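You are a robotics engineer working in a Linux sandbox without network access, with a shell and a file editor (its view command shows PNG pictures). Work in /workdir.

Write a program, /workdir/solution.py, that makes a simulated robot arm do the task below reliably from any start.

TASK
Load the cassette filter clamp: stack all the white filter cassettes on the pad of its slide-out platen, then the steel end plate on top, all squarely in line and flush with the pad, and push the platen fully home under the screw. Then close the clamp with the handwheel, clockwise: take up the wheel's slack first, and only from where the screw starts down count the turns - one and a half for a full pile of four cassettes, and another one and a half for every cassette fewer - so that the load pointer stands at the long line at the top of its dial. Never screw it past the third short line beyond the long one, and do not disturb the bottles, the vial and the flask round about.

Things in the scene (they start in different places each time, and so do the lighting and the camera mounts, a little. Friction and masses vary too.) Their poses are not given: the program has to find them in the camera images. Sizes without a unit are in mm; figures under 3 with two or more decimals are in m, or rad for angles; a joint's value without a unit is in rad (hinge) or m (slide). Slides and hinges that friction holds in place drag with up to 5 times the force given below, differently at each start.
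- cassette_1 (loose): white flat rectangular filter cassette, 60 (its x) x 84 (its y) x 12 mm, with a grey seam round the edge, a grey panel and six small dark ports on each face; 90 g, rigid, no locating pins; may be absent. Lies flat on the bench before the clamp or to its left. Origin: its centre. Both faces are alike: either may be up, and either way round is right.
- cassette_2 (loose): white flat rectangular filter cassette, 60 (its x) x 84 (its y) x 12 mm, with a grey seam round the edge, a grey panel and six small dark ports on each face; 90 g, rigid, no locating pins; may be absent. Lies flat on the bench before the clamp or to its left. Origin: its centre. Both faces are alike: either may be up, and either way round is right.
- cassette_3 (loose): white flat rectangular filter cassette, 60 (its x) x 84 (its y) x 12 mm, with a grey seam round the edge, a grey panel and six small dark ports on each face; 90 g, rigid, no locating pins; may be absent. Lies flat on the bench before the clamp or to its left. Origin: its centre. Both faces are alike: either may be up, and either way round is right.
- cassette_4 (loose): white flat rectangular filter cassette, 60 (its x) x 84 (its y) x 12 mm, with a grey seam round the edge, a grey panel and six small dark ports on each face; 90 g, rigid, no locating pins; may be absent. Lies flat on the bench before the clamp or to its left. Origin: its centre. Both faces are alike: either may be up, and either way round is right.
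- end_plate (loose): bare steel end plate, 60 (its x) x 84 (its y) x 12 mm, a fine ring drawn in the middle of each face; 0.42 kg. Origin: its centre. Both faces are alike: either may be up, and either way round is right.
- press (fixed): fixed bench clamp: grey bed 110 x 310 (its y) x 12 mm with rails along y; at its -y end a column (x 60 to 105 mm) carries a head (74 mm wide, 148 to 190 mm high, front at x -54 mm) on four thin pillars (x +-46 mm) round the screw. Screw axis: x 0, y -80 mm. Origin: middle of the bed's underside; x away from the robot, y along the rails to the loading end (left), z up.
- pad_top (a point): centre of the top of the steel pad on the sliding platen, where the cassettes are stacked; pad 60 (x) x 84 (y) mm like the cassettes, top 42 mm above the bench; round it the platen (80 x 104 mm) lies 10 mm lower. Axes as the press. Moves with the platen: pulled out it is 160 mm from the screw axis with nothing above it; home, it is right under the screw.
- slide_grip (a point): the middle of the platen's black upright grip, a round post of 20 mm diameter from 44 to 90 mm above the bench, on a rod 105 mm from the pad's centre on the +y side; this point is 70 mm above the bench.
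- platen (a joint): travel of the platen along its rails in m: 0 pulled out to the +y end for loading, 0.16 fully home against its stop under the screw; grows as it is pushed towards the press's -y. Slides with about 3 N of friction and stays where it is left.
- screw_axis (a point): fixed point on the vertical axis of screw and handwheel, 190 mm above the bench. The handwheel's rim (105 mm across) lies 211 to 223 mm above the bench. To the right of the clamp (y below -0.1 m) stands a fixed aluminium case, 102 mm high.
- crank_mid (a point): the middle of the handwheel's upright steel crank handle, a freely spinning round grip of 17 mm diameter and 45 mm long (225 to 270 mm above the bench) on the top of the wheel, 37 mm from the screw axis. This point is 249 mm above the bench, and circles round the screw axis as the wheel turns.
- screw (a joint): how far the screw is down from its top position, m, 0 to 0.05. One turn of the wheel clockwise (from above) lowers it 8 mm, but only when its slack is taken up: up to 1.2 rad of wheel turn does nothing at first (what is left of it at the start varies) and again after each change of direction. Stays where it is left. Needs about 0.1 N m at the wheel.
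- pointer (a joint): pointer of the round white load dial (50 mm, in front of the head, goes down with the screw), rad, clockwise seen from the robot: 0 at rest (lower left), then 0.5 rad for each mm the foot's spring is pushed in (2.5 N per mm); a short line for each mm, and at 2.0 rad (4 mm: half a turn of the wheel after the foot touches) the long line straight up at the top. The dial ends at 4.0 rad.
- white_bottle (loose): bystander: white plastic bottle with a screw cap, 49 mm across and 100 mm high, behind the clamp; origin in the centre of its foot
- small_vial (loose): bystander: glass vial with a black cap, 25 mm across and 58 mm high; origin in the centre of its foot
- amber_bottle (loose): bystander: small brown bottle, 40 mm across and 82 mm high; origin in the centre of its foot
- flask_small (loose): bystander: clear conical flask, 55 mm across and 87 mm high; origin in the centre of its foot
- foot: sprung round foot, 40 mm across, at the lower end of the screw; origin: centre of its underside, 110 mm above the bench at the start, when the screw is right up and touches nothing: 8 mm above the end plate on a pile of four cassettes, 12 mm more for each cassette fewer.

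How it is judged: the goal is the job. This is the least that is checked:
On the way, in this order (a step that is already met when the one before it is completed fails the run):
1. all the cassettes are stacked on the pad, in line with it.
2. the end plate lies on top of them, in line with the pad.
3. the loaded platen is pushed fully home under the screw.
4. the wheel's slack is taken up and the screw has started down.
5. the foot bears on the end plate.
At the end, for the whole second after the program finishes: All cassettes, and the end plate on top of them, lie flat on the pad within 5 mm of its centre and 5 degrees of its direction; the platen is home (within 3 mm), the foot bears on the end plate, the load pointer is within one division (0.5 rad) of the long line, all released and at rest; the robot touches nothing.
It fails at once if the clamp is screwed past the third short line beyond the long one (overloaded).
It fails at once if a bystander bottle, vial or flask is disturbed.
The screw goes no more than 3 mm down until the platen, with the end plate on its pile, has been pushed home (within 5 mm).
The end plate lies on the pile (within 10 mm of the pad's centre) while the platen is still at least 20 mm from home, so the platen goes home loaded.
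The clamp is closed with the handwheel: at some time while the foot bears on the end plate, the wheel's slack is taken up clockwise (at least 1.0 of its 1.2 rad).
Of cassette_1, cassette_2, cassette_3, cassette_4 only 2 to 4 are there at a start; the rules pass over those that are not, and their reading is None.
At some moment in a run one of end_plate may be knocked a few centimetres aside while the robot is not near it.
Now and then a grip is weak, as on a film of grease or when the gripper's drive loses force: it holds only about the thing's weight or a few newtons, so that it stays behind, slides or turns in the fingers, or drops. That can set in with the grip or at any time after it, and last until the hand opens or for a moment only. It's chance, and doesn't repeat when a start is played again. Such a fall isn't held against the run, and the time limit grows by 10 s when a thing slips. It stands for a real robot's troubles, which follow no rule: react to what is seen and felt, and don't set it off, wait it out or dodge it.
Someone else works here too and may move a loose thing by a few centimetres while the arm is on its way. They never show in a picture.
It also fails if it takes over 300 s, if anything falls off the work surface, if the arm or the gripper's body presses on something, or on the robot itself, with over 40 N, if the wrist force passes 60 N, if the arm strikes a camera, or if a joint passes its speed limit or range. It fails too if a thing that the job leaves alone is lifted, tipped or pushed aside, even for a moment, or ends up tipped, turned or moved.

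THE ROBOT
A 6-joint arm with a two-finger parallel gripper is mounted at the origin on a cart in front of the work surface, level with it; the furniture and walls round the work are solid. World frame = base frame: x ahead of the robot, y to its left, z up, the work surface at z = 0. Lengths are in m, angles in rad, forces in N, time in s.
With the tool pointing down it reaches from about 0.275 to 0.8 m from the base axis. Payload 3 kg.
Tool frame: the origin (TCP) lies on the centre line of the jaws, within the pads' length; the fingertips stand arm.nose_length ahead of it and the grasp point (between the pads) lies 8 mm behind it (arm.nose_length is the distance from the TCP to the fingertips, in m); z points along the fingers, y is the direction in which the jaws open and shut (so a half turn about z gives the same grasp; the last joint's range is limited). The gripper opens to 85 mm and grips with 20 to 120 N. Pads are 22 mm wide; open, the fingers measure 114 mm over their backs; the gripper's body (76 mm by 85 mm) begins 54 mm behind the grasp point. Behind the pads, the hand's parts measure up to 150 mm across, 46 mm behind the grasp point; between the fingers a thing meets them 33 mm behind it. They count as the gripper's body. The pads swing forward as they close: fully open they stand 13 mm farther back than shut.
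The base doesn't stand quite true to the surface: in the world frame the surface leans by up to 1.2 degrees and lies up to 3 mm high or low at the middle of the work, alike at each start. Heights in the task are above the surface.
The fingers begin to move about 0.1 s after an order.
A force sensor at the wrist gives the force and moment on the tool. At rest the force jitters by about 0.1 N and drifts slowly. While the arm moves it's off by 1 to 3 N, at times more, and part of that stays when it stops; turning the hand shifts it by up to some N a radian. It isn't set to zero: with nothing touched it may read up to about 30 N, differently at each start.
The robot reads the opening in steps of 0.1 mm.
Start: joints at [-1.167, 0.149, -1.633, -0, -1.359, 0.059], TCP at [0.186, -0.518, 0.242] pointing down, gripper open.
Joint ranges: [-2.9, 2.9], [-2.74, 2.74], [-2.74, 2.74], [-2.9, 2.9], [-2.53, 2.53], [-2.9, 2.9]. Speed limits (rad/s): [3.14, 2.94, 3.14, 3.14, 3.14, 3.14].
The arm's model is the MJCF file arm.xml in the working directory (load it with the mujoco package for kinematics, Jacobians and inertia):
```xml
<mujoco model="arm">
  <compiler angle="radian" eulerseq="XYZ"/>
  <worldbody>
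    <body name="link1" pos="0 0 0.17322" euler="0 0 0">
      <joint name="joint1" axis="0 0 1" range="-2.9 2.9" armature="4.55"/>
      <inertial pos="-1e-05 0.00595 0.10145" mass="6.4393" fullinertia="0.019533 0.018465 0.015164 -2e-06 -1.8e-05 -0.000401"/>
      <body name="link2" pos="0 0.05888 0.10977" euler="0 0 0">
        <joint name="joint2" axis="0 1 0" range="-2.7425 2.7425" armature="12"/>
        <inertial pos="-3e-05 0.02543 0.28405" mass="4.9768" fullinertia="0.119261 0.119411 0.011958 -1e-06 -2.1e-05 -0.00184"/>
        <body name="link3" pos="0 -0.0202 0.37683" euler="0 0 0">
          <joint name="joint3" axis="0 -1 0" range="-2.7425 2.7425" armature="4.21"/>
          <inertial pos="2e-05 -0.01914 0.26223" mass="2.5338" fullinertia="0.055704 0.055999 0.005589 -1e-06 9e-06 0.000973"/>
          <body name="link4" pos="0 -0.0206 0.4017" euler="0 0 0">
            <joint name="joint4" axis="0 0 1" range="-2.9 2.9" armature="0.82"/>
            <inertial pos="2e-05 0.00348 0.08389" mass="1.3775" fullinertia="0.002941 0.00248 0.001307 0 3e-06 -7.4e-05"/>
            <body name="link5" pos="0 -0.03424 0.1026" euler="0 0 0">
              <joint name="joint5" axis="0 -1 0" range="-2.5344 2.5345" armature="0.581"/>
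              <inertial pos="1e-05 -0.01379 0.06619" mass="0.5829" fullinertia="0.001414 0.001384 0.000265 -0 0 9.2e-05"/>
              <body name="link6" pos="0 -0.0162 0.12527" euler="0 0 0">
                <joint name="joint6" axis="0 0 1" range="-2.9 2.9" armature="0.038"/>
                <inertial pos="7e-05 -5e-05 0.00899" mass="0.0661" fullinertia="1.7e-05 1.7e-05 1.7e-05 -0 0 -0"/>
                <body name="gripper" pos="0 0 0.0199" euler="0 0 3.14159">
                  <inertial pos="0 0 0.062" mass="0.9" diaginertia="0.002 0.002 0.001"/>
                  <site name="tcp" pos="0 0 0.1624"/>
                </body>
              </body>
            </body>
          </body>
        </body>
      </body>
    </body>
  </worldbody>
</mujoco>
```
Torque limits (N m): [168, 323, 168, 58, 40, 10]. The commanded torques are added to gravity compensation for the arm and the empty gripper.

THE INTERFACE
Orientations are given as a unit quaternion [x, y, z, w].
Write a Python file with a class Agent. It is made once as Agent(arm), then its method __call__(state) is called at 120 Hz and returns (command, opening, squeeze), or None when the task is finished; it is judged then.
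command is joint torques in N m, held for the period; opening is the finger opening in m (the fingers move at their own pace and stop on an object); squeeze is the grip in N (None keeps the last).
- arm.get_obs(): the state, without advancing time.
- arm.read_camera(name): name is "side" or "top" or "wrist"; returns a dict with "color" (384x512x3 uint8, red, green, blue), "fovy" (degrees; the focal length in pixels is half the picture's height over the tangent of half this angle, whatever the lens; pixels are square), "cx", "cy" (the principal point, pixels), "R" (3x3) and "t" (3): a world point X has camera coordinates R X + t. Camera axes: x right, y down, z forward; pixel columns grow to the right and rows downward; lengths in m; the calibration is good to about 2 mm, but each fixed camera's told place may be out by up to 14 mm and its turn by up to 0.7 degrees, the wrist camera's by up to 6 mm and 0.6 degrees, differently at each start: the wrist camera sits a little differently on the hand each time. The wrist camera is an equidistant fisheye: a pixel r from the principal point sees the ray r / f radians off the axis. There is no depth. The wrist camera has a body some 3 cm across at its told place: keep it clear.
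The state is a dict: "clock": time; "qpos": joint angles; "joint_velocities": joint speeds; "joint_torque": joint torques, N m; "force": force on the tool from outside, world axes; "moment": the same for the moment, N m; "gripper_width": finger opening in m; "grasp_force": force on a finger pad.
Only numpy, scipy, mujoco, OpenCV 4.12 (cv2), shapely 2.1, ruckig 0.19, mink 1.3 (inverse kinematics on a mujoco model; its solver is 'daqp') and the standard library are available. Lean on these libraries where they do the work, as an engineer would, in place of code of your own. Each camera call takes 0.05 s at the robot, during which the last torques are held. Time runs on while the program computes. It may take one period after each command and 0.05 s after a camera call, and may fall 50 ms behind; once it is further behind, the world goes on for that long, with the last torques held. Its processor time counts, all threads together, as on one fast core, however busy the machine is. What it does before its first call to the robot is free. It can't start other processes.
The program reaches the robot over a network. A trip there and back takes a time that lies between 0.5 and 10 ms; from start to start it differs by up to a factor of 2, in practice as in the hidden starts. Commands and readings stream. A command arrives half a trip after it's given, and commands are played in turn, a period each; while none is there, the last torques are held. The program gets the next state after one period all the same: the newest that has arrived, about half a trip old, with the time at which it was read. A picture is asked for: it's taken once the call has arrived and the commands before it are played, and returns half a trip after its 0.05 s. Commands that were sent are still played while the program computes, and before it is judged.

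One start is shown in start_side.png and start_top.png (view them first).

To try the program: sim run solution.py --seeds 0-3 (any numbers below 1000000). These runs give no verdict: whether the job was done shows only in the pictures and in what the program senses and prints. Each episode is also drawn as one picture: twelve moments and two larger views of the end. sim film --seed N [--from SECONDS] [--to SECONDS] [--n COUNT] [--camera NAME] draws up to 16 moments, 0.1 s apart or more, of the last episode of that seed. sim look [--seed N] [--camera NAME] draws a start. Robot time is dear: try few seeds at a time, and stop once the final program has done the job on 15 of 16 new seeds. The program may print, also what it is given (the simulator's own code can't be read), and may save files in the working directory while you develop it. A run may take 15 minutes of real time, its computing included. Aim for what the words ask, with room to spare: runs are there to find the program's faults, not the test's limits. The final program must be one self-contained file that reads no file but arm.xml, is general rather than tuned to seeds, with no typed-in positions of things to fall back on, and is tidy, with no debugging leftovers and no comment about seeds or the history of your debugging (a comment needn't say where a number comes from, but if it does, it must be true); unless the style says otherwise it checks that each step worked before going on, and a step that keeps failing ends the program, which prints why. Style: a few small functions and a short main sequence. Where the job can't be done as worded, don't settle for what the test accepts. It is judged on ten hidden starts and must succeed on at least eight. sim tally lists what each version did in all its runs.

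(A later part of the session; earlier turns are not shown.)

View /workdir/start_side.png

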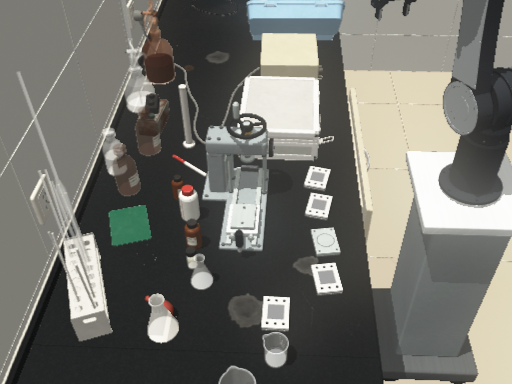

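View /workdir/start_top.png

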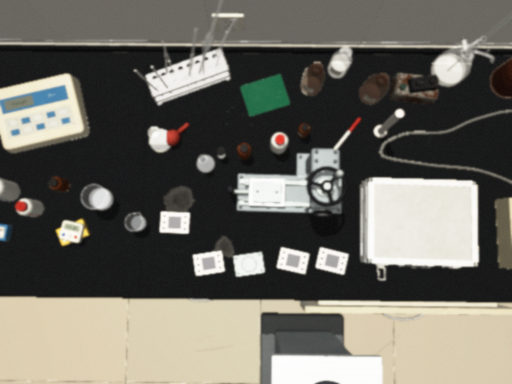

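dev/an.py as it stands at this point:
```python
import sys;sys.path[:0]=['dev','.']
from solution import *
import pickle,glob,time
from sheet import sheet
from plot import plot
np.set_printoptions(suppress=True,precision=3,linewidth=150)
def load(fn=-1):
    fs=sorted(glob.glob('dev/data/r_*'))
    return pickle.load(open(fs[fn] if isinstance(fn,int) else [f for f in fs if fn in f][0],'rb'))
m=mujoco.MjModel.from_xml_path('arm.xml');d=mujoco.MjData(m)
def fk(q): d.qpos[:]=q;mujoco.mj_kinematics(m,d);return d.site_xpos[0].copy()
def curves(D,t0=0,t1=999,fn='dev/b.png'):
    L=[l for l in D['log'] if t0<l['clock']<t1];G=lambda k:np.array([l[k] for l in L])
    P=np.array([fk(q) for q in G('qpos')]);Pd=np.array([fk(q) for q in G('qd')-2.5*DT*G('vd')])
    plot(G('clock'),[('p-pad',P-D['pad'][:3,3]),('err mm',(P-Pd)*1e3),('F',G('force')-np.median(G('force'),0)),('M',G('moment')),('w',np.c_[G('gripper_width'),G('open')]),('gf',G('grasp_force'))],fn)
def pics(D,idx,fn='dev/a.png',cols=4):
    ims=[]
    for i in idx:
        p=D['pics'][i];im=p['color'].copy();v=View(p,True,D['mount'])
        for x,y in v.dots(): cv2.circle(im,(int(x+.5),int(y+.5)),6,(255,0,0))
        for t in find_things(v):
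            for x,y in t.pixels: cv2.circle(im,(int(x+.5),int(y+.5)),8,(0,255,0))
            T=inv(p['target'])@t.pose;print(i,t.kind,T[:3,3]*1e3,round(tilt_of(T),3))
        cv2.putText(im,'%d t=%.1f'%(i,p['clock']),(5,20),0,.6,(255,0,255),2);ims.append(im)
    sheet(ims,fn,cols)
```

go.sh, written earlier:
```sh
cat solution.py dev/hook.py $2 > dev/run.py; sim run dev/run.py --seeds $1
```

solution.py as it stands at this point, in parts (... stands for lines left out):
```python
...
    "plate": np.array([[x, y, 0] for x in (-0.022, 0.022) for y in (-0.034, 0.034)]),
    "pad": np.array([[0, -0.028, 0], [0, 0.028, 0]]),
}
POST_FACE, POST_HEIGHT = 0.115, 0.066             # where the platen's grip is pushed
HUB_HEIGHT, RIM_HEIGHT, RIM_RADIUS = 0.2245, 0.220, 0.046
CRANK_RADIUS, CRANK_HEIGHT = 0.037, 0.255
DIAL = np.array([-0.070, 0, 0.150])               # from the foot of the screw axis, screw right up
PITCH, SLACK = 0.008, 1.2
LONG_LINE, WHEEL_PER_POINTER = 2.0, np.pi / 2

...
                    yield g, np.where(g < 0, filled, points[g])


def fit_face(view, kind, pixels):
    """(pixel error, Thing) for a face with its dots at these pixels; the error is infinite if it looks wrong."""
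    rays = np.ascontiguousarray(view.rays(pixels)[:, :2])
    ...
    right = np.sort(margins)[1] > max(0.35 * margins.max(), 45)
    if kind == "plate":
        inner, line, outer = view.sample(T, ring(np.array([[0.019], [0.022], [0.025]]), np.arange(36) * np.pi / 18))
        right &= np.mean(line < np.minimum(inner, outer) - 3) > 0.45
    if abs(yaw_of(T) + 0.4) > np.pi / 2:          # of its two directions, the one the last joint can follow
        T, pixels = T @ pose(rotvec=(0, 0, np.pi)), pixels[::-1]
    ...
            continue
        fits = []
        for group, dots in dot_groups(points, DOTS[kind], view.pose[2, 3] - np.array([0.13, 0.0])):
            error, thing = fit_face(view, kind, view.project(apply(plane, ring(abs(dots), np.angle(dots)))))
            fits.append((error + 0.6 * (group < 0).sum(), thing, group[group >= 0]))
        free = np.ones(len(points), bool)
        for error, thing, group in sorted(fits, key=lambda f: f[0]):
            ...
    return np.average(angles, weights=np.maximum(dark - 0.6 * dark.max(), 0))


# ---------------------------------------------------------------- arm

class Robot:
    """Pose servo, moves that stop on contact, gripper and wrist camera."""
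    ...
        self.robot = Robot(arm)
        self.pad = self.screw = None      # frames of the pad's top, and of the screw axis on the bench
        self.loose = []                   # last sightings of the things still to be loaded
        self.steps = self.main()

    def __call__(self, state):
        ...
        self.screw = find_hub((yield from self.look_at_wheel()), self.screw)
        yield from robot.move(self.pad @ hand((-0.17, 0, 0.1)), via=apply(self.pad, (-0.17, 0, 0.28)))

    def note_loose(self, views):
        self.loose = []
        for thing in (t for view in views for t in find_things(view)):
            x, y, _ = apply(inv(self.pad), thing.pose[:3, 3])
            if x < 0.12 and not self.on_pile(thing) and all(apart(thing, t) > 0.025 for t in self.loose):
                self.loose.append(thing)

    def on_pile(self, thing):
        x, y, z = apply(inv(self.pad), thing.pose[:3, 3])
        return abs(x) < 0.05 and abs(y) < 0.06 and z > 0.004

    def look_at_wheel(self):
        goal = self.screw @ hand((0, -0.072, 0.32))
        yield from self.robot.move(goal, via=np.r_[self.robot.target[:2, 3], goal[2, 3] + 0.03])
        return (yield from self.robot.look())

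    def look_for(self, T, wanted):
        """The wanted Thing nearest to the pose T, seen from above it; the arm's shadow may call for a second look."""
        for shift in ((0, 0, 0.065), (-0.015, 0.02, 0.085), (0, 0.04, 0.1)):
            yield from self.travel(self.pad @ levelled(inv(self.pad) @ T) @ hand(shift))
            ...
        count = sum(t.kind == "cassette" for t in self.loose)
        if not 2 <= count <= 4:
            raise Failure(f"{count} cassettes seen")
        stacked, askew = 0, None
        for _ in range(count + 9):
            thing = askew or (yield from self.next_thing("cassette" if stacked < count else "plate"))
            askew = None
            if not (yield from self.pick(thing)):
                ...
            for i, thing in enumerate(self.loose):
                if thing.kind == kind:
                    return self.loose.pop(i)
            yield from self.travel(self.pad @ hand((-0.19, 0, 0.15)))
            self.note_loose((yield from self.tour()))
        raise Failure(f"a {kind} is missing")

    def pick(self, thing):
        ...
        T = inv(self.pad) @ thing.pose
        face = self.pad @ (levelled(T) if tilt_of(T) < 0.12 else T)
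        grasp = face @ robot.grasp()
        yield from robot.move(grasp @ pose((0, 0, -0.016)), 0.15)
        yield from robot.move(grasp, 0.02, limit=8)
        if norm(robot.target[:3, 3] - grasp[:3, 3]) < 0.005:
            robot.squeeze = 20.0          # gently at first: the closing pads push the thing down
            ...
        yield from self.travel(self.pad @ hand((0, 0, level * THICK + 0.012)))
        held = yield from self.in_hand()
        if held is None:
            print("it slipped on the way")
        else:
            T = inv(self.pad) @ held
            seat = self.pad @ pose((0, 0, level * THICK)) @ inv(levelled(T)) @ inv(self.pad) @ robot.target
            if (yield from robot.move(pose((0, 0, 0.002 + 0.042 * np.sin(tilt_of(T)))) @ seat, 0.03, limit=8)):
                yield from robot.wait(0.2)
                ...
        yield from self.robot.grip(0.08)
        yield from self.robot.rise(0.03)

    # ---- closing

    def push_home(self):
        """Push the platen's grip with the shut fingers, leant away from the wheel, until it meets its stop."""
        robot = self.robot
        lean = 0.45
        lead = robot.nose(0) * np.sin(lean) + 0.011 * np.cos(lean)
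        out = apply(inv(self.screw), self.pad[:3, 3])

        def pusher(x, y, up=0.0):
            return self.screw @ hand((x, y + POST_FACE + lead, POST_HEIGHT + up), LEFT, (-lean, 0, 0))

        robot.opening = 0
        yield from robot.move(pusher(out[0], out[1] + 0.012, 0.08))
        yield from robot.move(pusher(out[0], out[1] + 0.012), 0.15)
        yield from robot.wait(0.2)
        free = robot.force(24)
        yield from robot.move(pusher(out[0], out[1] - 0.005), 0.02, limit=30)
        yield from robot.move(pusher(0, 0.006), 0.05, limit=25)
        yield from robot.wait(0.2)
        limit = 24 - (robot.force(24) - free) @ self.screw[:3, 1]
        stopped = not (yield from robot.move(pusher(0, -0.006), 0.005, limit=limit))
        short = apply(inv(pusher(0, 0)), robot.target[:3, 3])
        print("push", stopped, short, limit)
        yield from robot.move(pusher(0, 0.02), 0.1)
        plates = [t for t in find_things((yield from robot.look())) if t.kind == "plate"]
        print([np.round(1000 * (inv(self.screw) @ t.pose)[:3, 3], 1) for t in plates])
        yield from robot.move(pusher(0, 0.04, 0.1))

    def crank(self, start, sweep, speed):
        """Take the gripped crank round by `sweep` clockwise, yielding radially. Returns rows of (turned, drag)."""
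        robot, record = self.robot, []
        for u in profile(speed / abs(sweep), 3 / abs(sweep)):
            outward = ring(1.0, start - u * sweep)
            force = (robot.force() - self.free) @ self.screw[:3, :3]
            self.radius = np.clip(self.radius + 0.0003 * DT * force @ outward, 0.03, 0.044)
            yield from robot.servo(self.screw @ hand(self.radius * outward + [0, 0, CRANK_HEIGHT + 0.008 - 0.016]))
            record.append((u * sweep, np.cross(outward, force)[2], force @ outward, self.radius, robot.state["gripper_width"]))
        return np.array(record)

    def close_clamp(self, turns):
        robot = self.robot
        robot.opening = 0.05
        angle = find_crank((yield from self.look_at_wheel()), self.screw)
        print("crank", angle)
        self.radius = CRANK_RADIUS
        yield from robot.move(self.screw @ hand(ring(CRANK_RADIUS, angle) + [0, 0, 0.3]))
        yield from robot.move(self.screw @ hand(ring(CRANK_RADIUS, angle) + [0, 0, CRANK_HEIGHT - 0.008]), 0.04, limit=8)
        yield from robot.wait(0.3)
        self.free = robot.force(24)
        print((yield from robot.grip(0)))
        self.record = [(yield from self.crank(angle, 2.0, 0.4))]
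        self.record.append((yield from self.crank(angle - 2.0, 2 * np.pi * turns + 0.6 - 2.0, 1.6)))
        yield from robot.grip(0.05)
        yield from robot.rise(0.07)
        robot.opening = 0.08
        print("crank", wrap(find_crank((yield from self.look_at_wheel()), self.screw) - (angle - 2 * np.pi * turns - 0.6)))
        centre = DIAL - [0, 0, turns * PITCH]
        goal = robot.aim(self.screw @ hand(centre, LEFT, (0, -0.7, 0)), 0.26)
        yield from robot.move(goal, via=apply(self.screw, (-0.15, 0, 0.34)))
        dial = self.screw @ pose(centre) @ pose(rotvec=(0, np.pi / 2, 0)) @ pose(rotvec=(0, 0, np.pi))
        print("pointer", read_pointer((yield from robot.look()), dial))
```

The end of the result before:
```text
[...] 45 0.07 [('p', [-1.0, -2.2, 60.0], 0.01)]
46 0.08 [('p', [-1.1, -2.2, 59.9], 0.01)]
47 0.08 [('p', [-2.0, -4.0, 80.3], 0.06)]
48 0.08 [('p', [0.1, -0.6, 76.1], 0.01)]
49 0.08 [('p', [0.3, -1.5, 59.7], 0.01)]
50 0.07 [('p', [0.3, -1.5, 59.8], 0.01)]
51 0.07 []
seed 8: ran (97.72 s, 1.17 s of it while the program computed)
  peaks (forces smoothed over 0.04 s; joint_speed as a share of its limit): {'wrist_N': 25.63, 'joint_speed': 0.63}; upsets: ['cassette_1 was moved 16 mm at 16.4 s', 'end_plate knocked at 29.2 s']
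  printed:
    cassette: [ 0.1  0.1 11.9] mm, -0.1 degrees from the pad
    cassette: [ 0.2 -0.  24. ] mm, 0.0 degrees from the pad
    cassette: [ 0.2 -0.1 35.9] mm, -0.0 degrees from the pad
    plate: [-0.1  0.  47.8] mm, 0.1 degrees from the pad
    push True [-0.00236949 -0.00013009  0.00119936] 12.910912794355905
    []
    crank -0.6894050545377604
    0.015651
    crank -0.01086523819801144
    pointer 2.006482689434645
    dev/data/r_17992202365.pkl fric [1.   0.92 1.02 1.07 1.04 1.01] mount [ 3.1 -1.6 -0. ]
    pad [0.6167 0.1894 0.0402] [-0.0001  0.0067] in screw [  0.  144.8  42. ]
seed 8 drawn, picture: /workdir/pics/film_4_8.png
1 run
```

```bash
cd /workdir; python -c "
import sys;sys.path.insert(0,'dev')
from an import *
D=load();n=len(D['pics']);print([round(p['clock'],1) for p in D['pics']]);curves(D,56,99);pics(D,[1,3,6,7,n-6,n-5,n-4,n-3,n-1],cols=3)
r=D['record'][0];plot(np.arange(len(r))*DT,[('turn',r[:,0]),('tang',r[:,1]),('rad',r[:,2]),('r',r[:,3])],'dev/c.png')
r=D['record'][1];plot(np.arange(len(r))*DT,[('tang',r[:,1]),('rad',r[:,2]),('r',r[:,3])],'dev/d.png')
cv2.imwrite('dev/c.png',np.vstack([cv2.imread('dev/c.png'),cv2.imread('dev/d.png')]))
"
```

View /workdir/dev/a.png

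View /workdir/dev/b.png

View /workdir/dev/c.png

View /workdir/pics/film_4_8.png

```text
[0.0, 3.7, 5.1, 6.5, 7.9, 9.3, 10.5, 13.6, 17.1, 20.1, 22.2, 25.4, 27.5, 30.5, 32.6, 35.8, 37.8, 38.5, 41.5, 43.6, 46.8, 49.5, 50.3, 53.4, 56.4, 59.5, 68.5, 71.8, 94.0, 95.9]
1 cassette [148.277 -10.279 208.113] 0.01
1 cassette [-88.047   1.078 206.787] 0.009
3 cassette [-82.507 -62.033 209.093] 0.014
3 plate [ -4.828  70.127 209.392] 0.02
6 cassette [ 137.563 -192.254  209.165] 0.006
6 cassette [   8.231 -200.209  208.009] 0.011
7 cassette [  30.944 -193.514  307.761] 0.032
24 plate [-0.056 -0.034 -3.645] 0.003
25 plate [ 0.046 -0.071 65.223] 0.007
```

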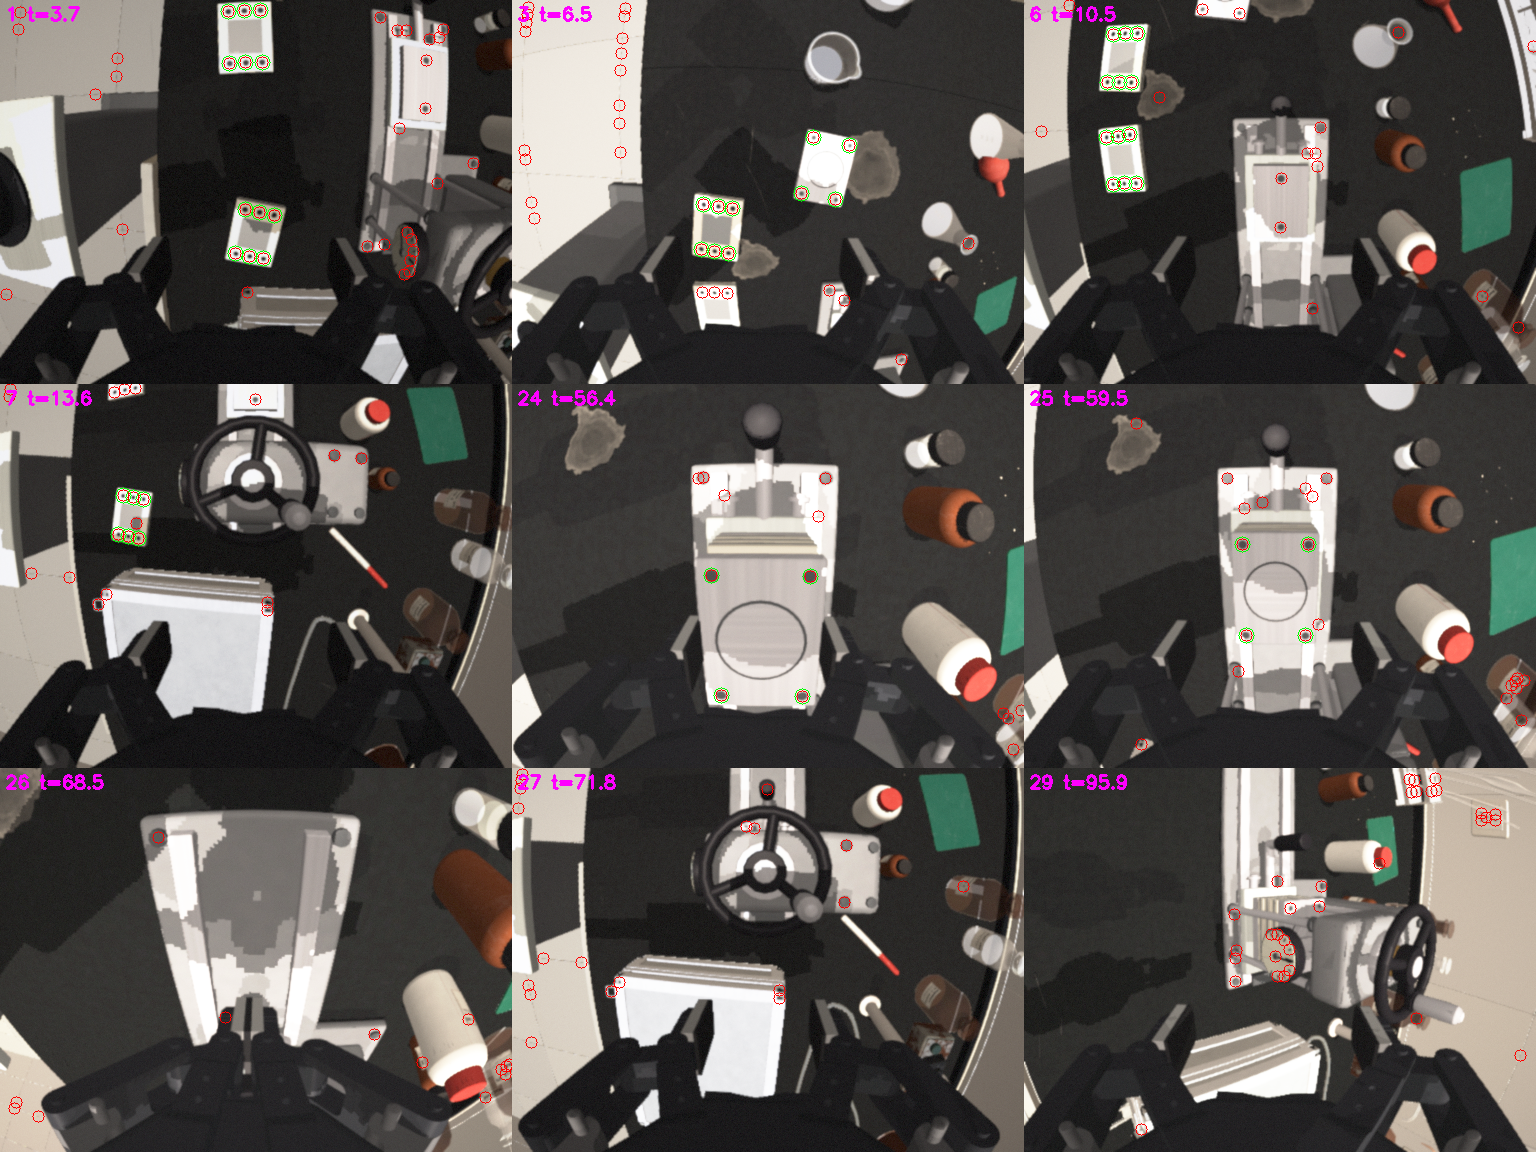

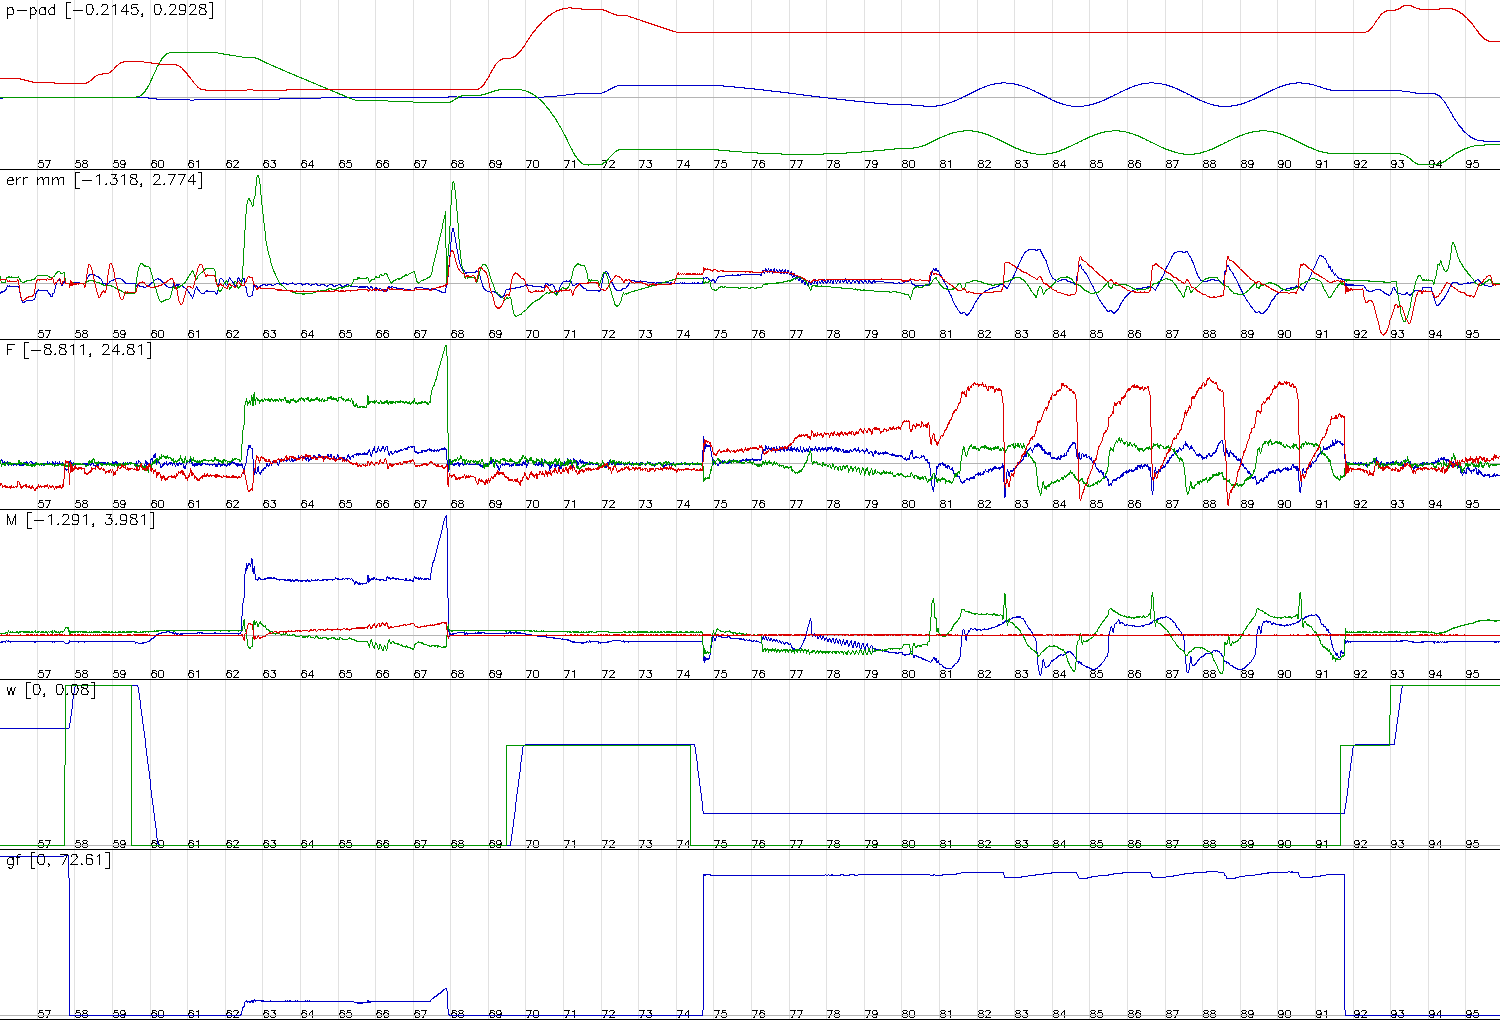

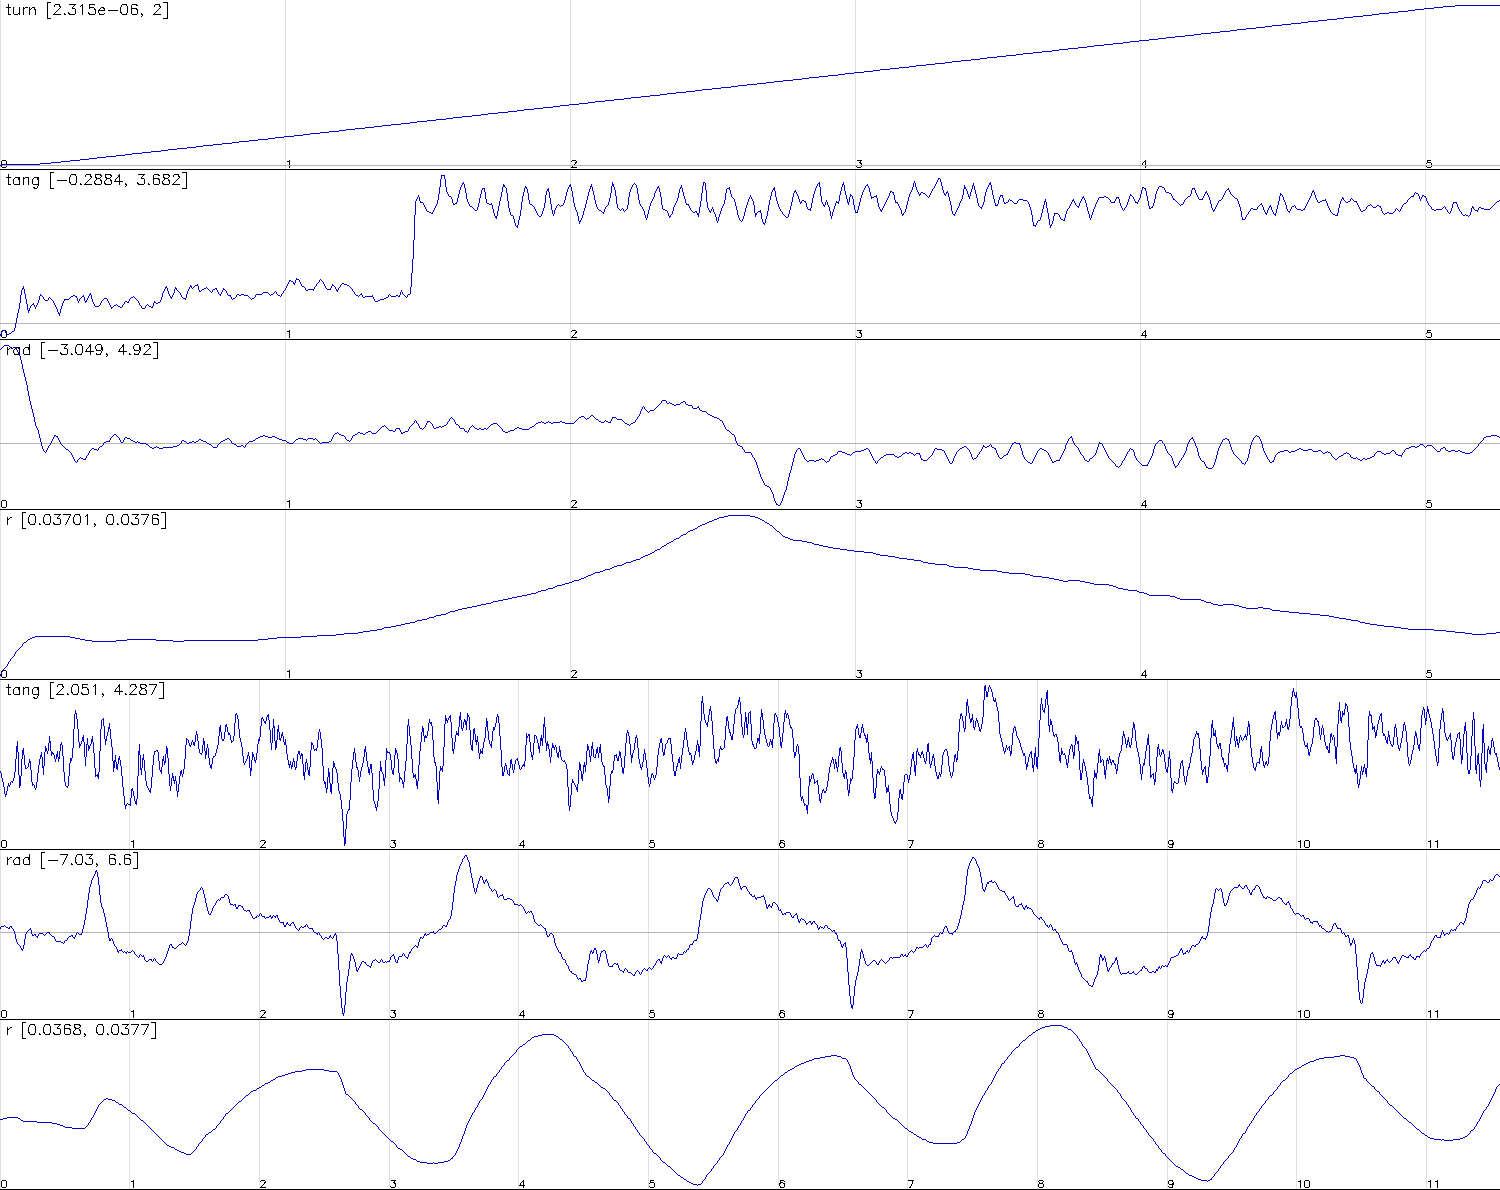

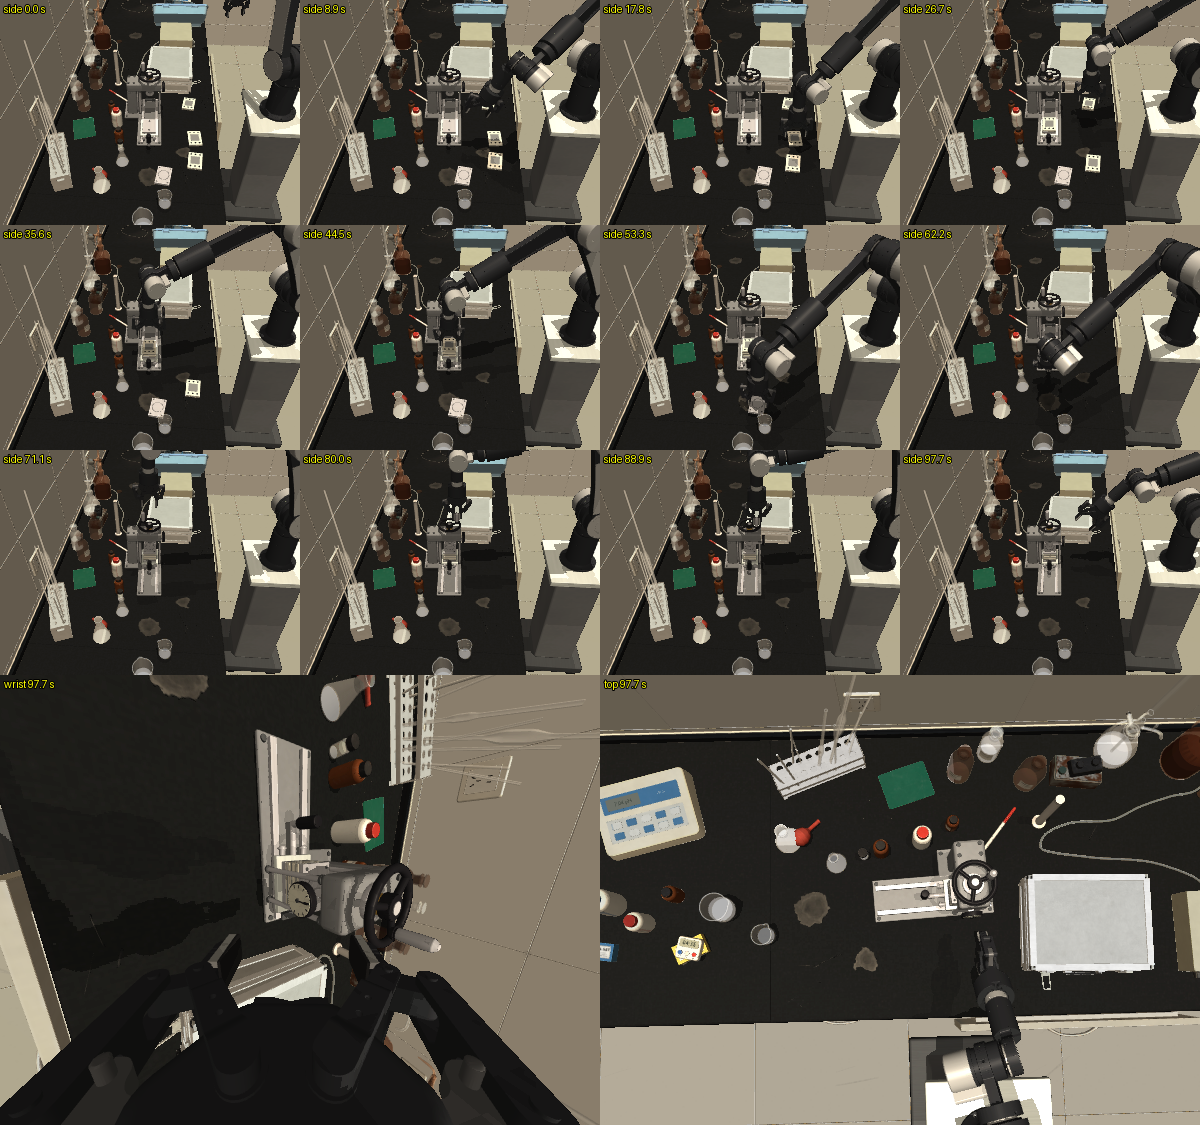

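```bash
cd /workdir; python -c "
import sys;sys.path.insert(0,'dev')
from an import *
D=load()
lead=.011*np.sin(.45)+.011*np.cos(.45)
for a,b in [(62.3,62.55),(67.2,67.8)]:
  L=[l for l in D['log'] if a<l['clock']<b]
  for l in L[::3]: print('%.2f'%l['clock'],1e3*(apply(inv(D['screw']),fk(l['qpos']))-[0,.115+lead,.066]),(l['force']-L[0]['force']).round(1))
"
python - <<'E'
s=open('solution.py').read()
a=s.index("    # ---- closing")
s=s[:a]+'''    # ---- closing

    def push_home(self):
        """Push the platen's grip with the shut fingers, leant away from the wheel, until it meets its stop."""
        robot = self.robot
        x, y, _ = apply(inv(self.screw), self.pad[:3, 3])

        def behind(x, y, up=0.0):
            return self.screw @ hand((x, y + PUSH_BACK, PUSH_HEIGHT + up), LEFT, (-PUSH_LEAN, 0, 0))

        robot.opening = 0
        yield from robot.move(behind(x, y + 0.012, 0.08))
        yield from robot.move(behind(x, y + 0.012), 0.1, limit=10)
        yield from robot.wait(0.2)
        free = robot.force(24)

        def up_to(newtons):
            return newtons - (robot.force(24) - free) @ self.screw[:3, 1]

        yield from robot.move(behind(x, y - 0.005), 0.02, limit=26)
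        yield from robot.move(behind(0, 0.005), 0.05, limit=up_to(26))
        yield from robot.wait(0.2)
        stopped = not (yield from robot.move(behind(0, -0.01), 0.005, limit=up_to(26)))
        gap = apply(inv(self.screw), robot.target[:3, 3])[1] - PUSH_BACK
        yield from robot.move(behind(0, gap + 0.02), 0.1)
        yield from robot.move(behind(0, gap + 0.03, 0.1))
        print(f"platen: stop felt {1000 * gap:.1f} mm from where home should be")
        if not stopped or abs(gap) > 0.003:
            raise Failure("the platen did not reach its stop")

    def close_clamp(self, turns):
        """Feel where the slack ends, count the turns from there, then check the dial and trim by it."""
        yield from self.locate_crank()
        start = self.crank
        bite = end_of_slack((yield from self.wind(start - SLACK - 0.3, 0.45)))
        print(f"slack: {start - bite:.2f} rad; {turns} turns from there")
        goal, clockwise = bite - 2 * np.pi * turns, True
        for _ in range(4):
            yield from self.wind(goal, 1.8)
            yield from self.release_crank()
            short = LONG_LINE - (yield from self.read_dial(turns * PITCH))
            print(f"pointer: {-short:+.2f} rad from the long line")
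            if abs(short) < 0.12:
                return
            if abs(short) > 1.2:
                raise Failure("the dial does not agree with the turns counted")
            yield from self.locate_crank()
            goal = self.crank - short * WHEEL_PER_POINTER - np.sign(short) * SLACK * (clockwise != (short > 0))
            clockwise = short > 0
        raise Failure("the pointer could not be set to the long line")

    def locate_crank(self):
        """Correct the crank's angle, which counts whole turns too, by a picture."""
        self.robot.opening = 0.05
        self.crank += wrap(find_crank((yield from self.look_at_wheel()), self.screw) - self.crank)

    def wind(self, goal, speed):
        """Bring the crank to the angle `goal`, gripping it anew if it gets away. Returns rows of (angle, drag)."""
        robot, record = self.robot, []
        for _ in range(6):
            if not self.holds_crank():
                grasp = self.screw @ hand(ring(CRANK_RADIUS, self.crank) + [0, 0, CRANK_HEIGHT])
                yield from robot.move(pose((0, 0, 0.045)) @ grasp)
                if (yield from robot.move(grasp, 0.04, limit=8)):
                    yield from robot.wait(0.3)
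                    self.free = robot.force(24)
                    yield from robot.grip(0)
            record += yield from self.circle(goal, speed)
            if self.holds_crank():
                return np.array(record)
            print("the crank got away")
            yield from self.release_crank()
            yield from self.locate_crank()
        raise Failure("the crank keeps getting away")

    def holds_crank(self):
        return self.robot.opening == 0 and 0.012 < self.robot.state["gripper_width"] < 0.024

    def circle(self, goal, speed):
        """Lead the crank round as long as it is held, yielding to it radially and in height."""
        robot, start, record = self.robot, self.crank, []
        x, y, height = apply(inv(self.screw), robot.target[:3, 3])
        radius, sweep = np.hypot(x, y), max(abs(goal - start), 1e-3)
        for u in profile(speed / sweep, 3 / sweep):
            if not self.holds_crank():
                break
            self.crank = start + u * (goal - start)
            outward, force = ring(1.0, self.crank), (robot.force() - self.free) @ self.screw[:3, :3]
            radius = np.clip(radius + YIELD * DT * force @ outward, CRANK_RADIUS - 0.006, CRANK_RADIUS + 0.006)
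            height = np.clip(height + YIELD * DT * force[2], CRANK_HEIGHT - 0.004, CRANK_HEIGHT + 0.004)
            yield from robot.servo(self.screw @ hand(radius * outward + [0, 0, height]))
            record.append((self.crank, np.cross(outward, force)[2]))
        return record

    def release_crank(self):
        yield from self.robot.grip(0.05)
        yield from self.robot.rise(0.06)

    def read_dial(self, travel):
        """Look at the dial from the front; it has gone down with the screw."""
        robot, centre = self.robot, DIAL - [0, 0, travel]
        robot.opening = 0.08
        yield from robot.move(robot.aim(self.screw @ hand(centre, LEFT, (0, -0.75, 0)), 0.26),
                              via=apply(self.screw, (-0.16, 0, 0.34)))
        return read_pointer((yield from robot.look()), self.screw @ pose(centre) @ DIAL_FACE)
'''
s=s.replace('''POST_FACE, POST_HEIGHT = 0.115, 0.066             # where the platen's grip is pushed
''','''PUSH_BACK, PUSH_HEIGHT, PUSH_LEAN = 0.1325, 0.066, 0.45           # TCP from the pad's centre, pushing the grip
''')
s=s.replace("CRANK_RADIUS, CRANK_HEIGHT = 0.037, 0.255","CRANK_RADIUS, CRANK_HEIGHT = 0.037, 0.247         # of the TCP on the crank\nYIELD = 0.0003                                    # m/s per N, while cranking")
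s=s.replace("PITCH, SLACK =","DIAL_FACE = np.array([[0, 0, 1, 0], [0, -1, 0, 0], [1, 0, 0, 0], [0, 0, 0, 1.0]])\nPITCH, SLACK =")
s=s.replace('''# ---------------------------------------------------------------- arm
''','''def end_of_slack(record):
    """The angle at which the drag steps up, from rows of (angle, drag); the first one if there is no step."""
    angle, drag = record.T
    moving = abs(angle - angle[0]) > 0.03
    angle, drag = angle[moving], drag[moving]
    k = np.arange(4, len(drag) - 30)
    step = np.array([np.median(drag[i:i + 30]) - np.median(drag[max(i - 30, 0):i]) for i in k])
    first = k[step > max(1.2, 0.7 * step.max())]
    return angle[first[first < first[0] + 30]].mean() if len(first) else record[0, 0]


# ---------------------------------------------------------------- arm
''')
s=s.replace('''        self.steps = self.main()''','''        self.crank, self.free = 0.0, None     # the crank's angle; the force reading before it was gripped
        self.steps = self.main()''')
# loose list
a=s.index("    def note_loose");b=s.index("    def on_pile")
s=s[:a]+'''    def note_loose(self, views):
        """List the things that are not on the pile, those that lie on top of something first."""
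        self.loose = []
        for thing in sorted((t for view in views[::-1] for t in find_things(view)), key=self.lies_low):
            x = apply(inv(self.pad), thing.pose[:3, 3])[0]
            known = any(t.kind == thing.kind and apart(thing, t) < 0.055 for t in self.loose)
            if x < 0.12 and not known and not self.on_pile(thing):
                self.loose.append(thing)

    def look_round(self):
        self.robot.opening = 0.08
        yield from self.travel(self.pad @ hand((-0.19, 0, 0.15)))
        self.note_loose((yield from self.tour()))

    def lies_low(self, thing):
        return apply(inv(self.pad), thing.pose[:3, 3])[2] < THICK - PAD_HEIGHT + 0.004

'''+s[b:]
s=s.replace('''            yield from self.travel(self.pad @ hand((-0.19, 0, 0.15)))
            self.note_loose((yield from self.tour()))
        raise''','''            yield from self.look_round()
        raise''')
s=s.replace('''        stacked, askew = 0, None
        for _ in range(count + 9):
''','''        stacked, askew, recounted = 0, None, False
        for _ in range(count + 14):
            if stacked == count < 4 and not askew and not recounted:
                yield from self.look_round()
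                count, recounted = count + sum(t.kind == "cassette" for t in self.loose), True
''')
s=s.replace('''            print("it slipped on the way")
        else:''','''            print("it slipped on the way")
            self.loose = []
            yield from robot.rise(0.03)
        else:''')
s=s.replace("def fit_face(view, kind, pixels):","def fit_face(view, kind, pixels, complete):")
s=s.replace("right &= np.mean(line < np.minimum(inner, outer) - 3) > 0.45","right &= np.mean((line < np.minimum(inner, outer) - 3) | (complete & (line > 245))) > 0.45")
s=s.replace('''            error, thing = fit_face(view, kind, view.project(apply(plane, ring(abs(dots), np.angle(dots)))))
''','''            pixels = view.project(apply(plane, ring(abs(dots), np.angle(dots))))
            error, thing = fit_face(view, kind, pixels, complete=group.min() >= 0)
''')
s=s.replace("yield from robot.move(grasp @ pose((0, 0, -0.016)), 0.15)\n        yield from robot.move(grasp, 0.02, limit=8)","if (yield from robot.move(grasp @ pose((0, 0, -0.016)), 0.1, limit=10)):\n            yield from robot.move(grasp, 0.02, limit=8)")
open('solution.py','w').write(s)
E
cat > dev/homecheck.py <<'E'
_ph = Agent.push_home
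def push_home(s):
    yield from _ph(s)
    r = s.robot; r.opening = .08
    yield from r.move(r.aim(s.screw @ hand((0, .034, .08), LEFT, (-.45, 0, 0)), .31))
    v = yield from r.look()
    p = v.on_plane(v.dots(), s.screw @ pose((0, 0, s.top)))
    print('HOME', [np.round(1e3 * (p[abs(p - w).argmin()] - w), 1) for w in (-.022 + .034j, .022 + .034j)])
Agent.push_home = push_home
_ld = Agent.load
def load(s):
    n = yield from _ld(s); s.top = .042 + .012 * (n + 1); return n
Agent.load = load
E
cat >> dev/hook.py <<'E'
_eos = end_of_slack
def end_of_slack(record):
    np.save('dev/data/slack_%d.npy' % (time.time() * 10), record); return _eos(record)
E
sh dev/go.sh 15 dev/homecheck.py
```

```text
62.31 [  0.022 145.729  -0.018] [0. 0. 0.]
62.33 [  0.11  145.14    0.032] [-0.2 -0.1 -0.3]
62.36 [  0.132 144.622   0.047] [-0.1 -0.1 -0.1]
62.38 [  0.091 144.147   0.006] [-0.1 -0.4 -0.1]
62.41 [  0.064 143.673  -0.018] [ 0.1 -0.5 -0.3]
62.43 [  0.041 143.24   -0.048] [0.3 1.  0. ]
62.46 [  0.073 142.992  -0.054] [-0.1  5.   0.6]
62.48 [  0.141 142.902  -0.058] [-1.3  6.7  0.9]
62.51 [  0.166 142.838  -0.037] [-1.8  8.1  0.9]
62.53 [  0.005 142.667   0.043] [ 0.1 11.9  0.1]
67.21 [-0.101 -1.133 -0.155] [0. 0. 0.]
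67.23 [-0.102 -1.242 -0.15 ] [0.5 0.4 0.2]
67.26 [-0.109 -1.362 -0.159] [0.2 0.2 0. ]
67.28 [-0.114 -1.482 -0.158] [0.5 0.1 0.3]
67.31 [-0.113 -1.594 -0.16 ] [0.2 0.1 0.3]
67.33 [-0.113 -1.709 -0.162] [0.3 0.1 0.2]
67.36 [-0.11  -1.82  -0.151] [0.3 0.1 0.2]
67.38 [-0.117 -1.932 -0.152] [ 0.5 -0.2 -0.2]
67.41 [-0.124 -2.042 -0.162] [ 0.8 -0.1  0.1]
67.43 [-0.139 -2.151 -0.172] [0.7 0.1 0.5]
67.46 [-0.138 -2.265 -0.173] [0.5 0.4 0.8]
67.48 [-0.12  -2.322 -0.17 ] [0.5 2.1 0.8]
67.51 [-0.119 -2.358 -0.151] [0.4 3.  0.6]
67.53 [-0.117 -2.367 -0.133] [0.5 3.5 0.2]
67.56 [-0.112 -2.386 -0.13 ] [0.3 3.7 0.3]
67.58 [-0.125 -2.411 -0.128] [0.6 4.6 0.1]
67.61 [-0.112 -2.427 -0.107] [ 0.5  5.1 -0. ]
67.63 [-0.118 -2.456 -0.098] [ 0.6  5.9 -0.3]
67.66 [-0.127 -2.477 -0.101] [0.6 6.8 0.1]
67.68 [-0.129 -2.499 -0.095] [ 0.4  7.3 -0.3]
67.71 [-0.13  -2.517 -0.08 ] [ 0.7  7.9 -0.3]
67.73 [-0.135 -2.543 -0.083] [ 0.6  8.7 -0.3]
67.76 [-0.14  -2.567 -0.079] [ 0.6  9.4 -0.2]
67.78 [-0.138 -2.586 -0.072] [ 0.7 10.  -0.1]
seed 15: ran (81.09 s, 1.16 s of it while the program computed)
  peaks (forces smoothed over 0.04 s; joint_speed as a share of its limit): {'wrist_N': 25.59, 'joint_speed': 0.62}; upsets: ['end_plate knocked at 33.8 s']
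  printed:
    cassette: [ 0.3  0.1 12. ] mm, -0.1 degrees from the pad
    cassette: [ 0.2 -0.1 23.8] mm, -0.0 degrees from the pad
    cassette: [ 0.4 -0.1 35.9] mm, -0.1 degrees from the pad
    plate: [-0.1  0.2 47.8] mm, 0.1 degrees from the pad
    platen: stop felt -5.8 mm from where home should be
    Stopped: the platen did not reach its stop
    dev/data/r_17992204965.pkl fric [1.29 1.01 1.02 1.07 0.98 1.02] mount [5.4 1.2 2.7]
    pad [0.6363 0.1853 0.0403] [-0.001   0.0058] in screw [  0.  149.2  42. ]
seed 15 drawn, picture: /workdir/pics/film_5_15.png
1 run
```

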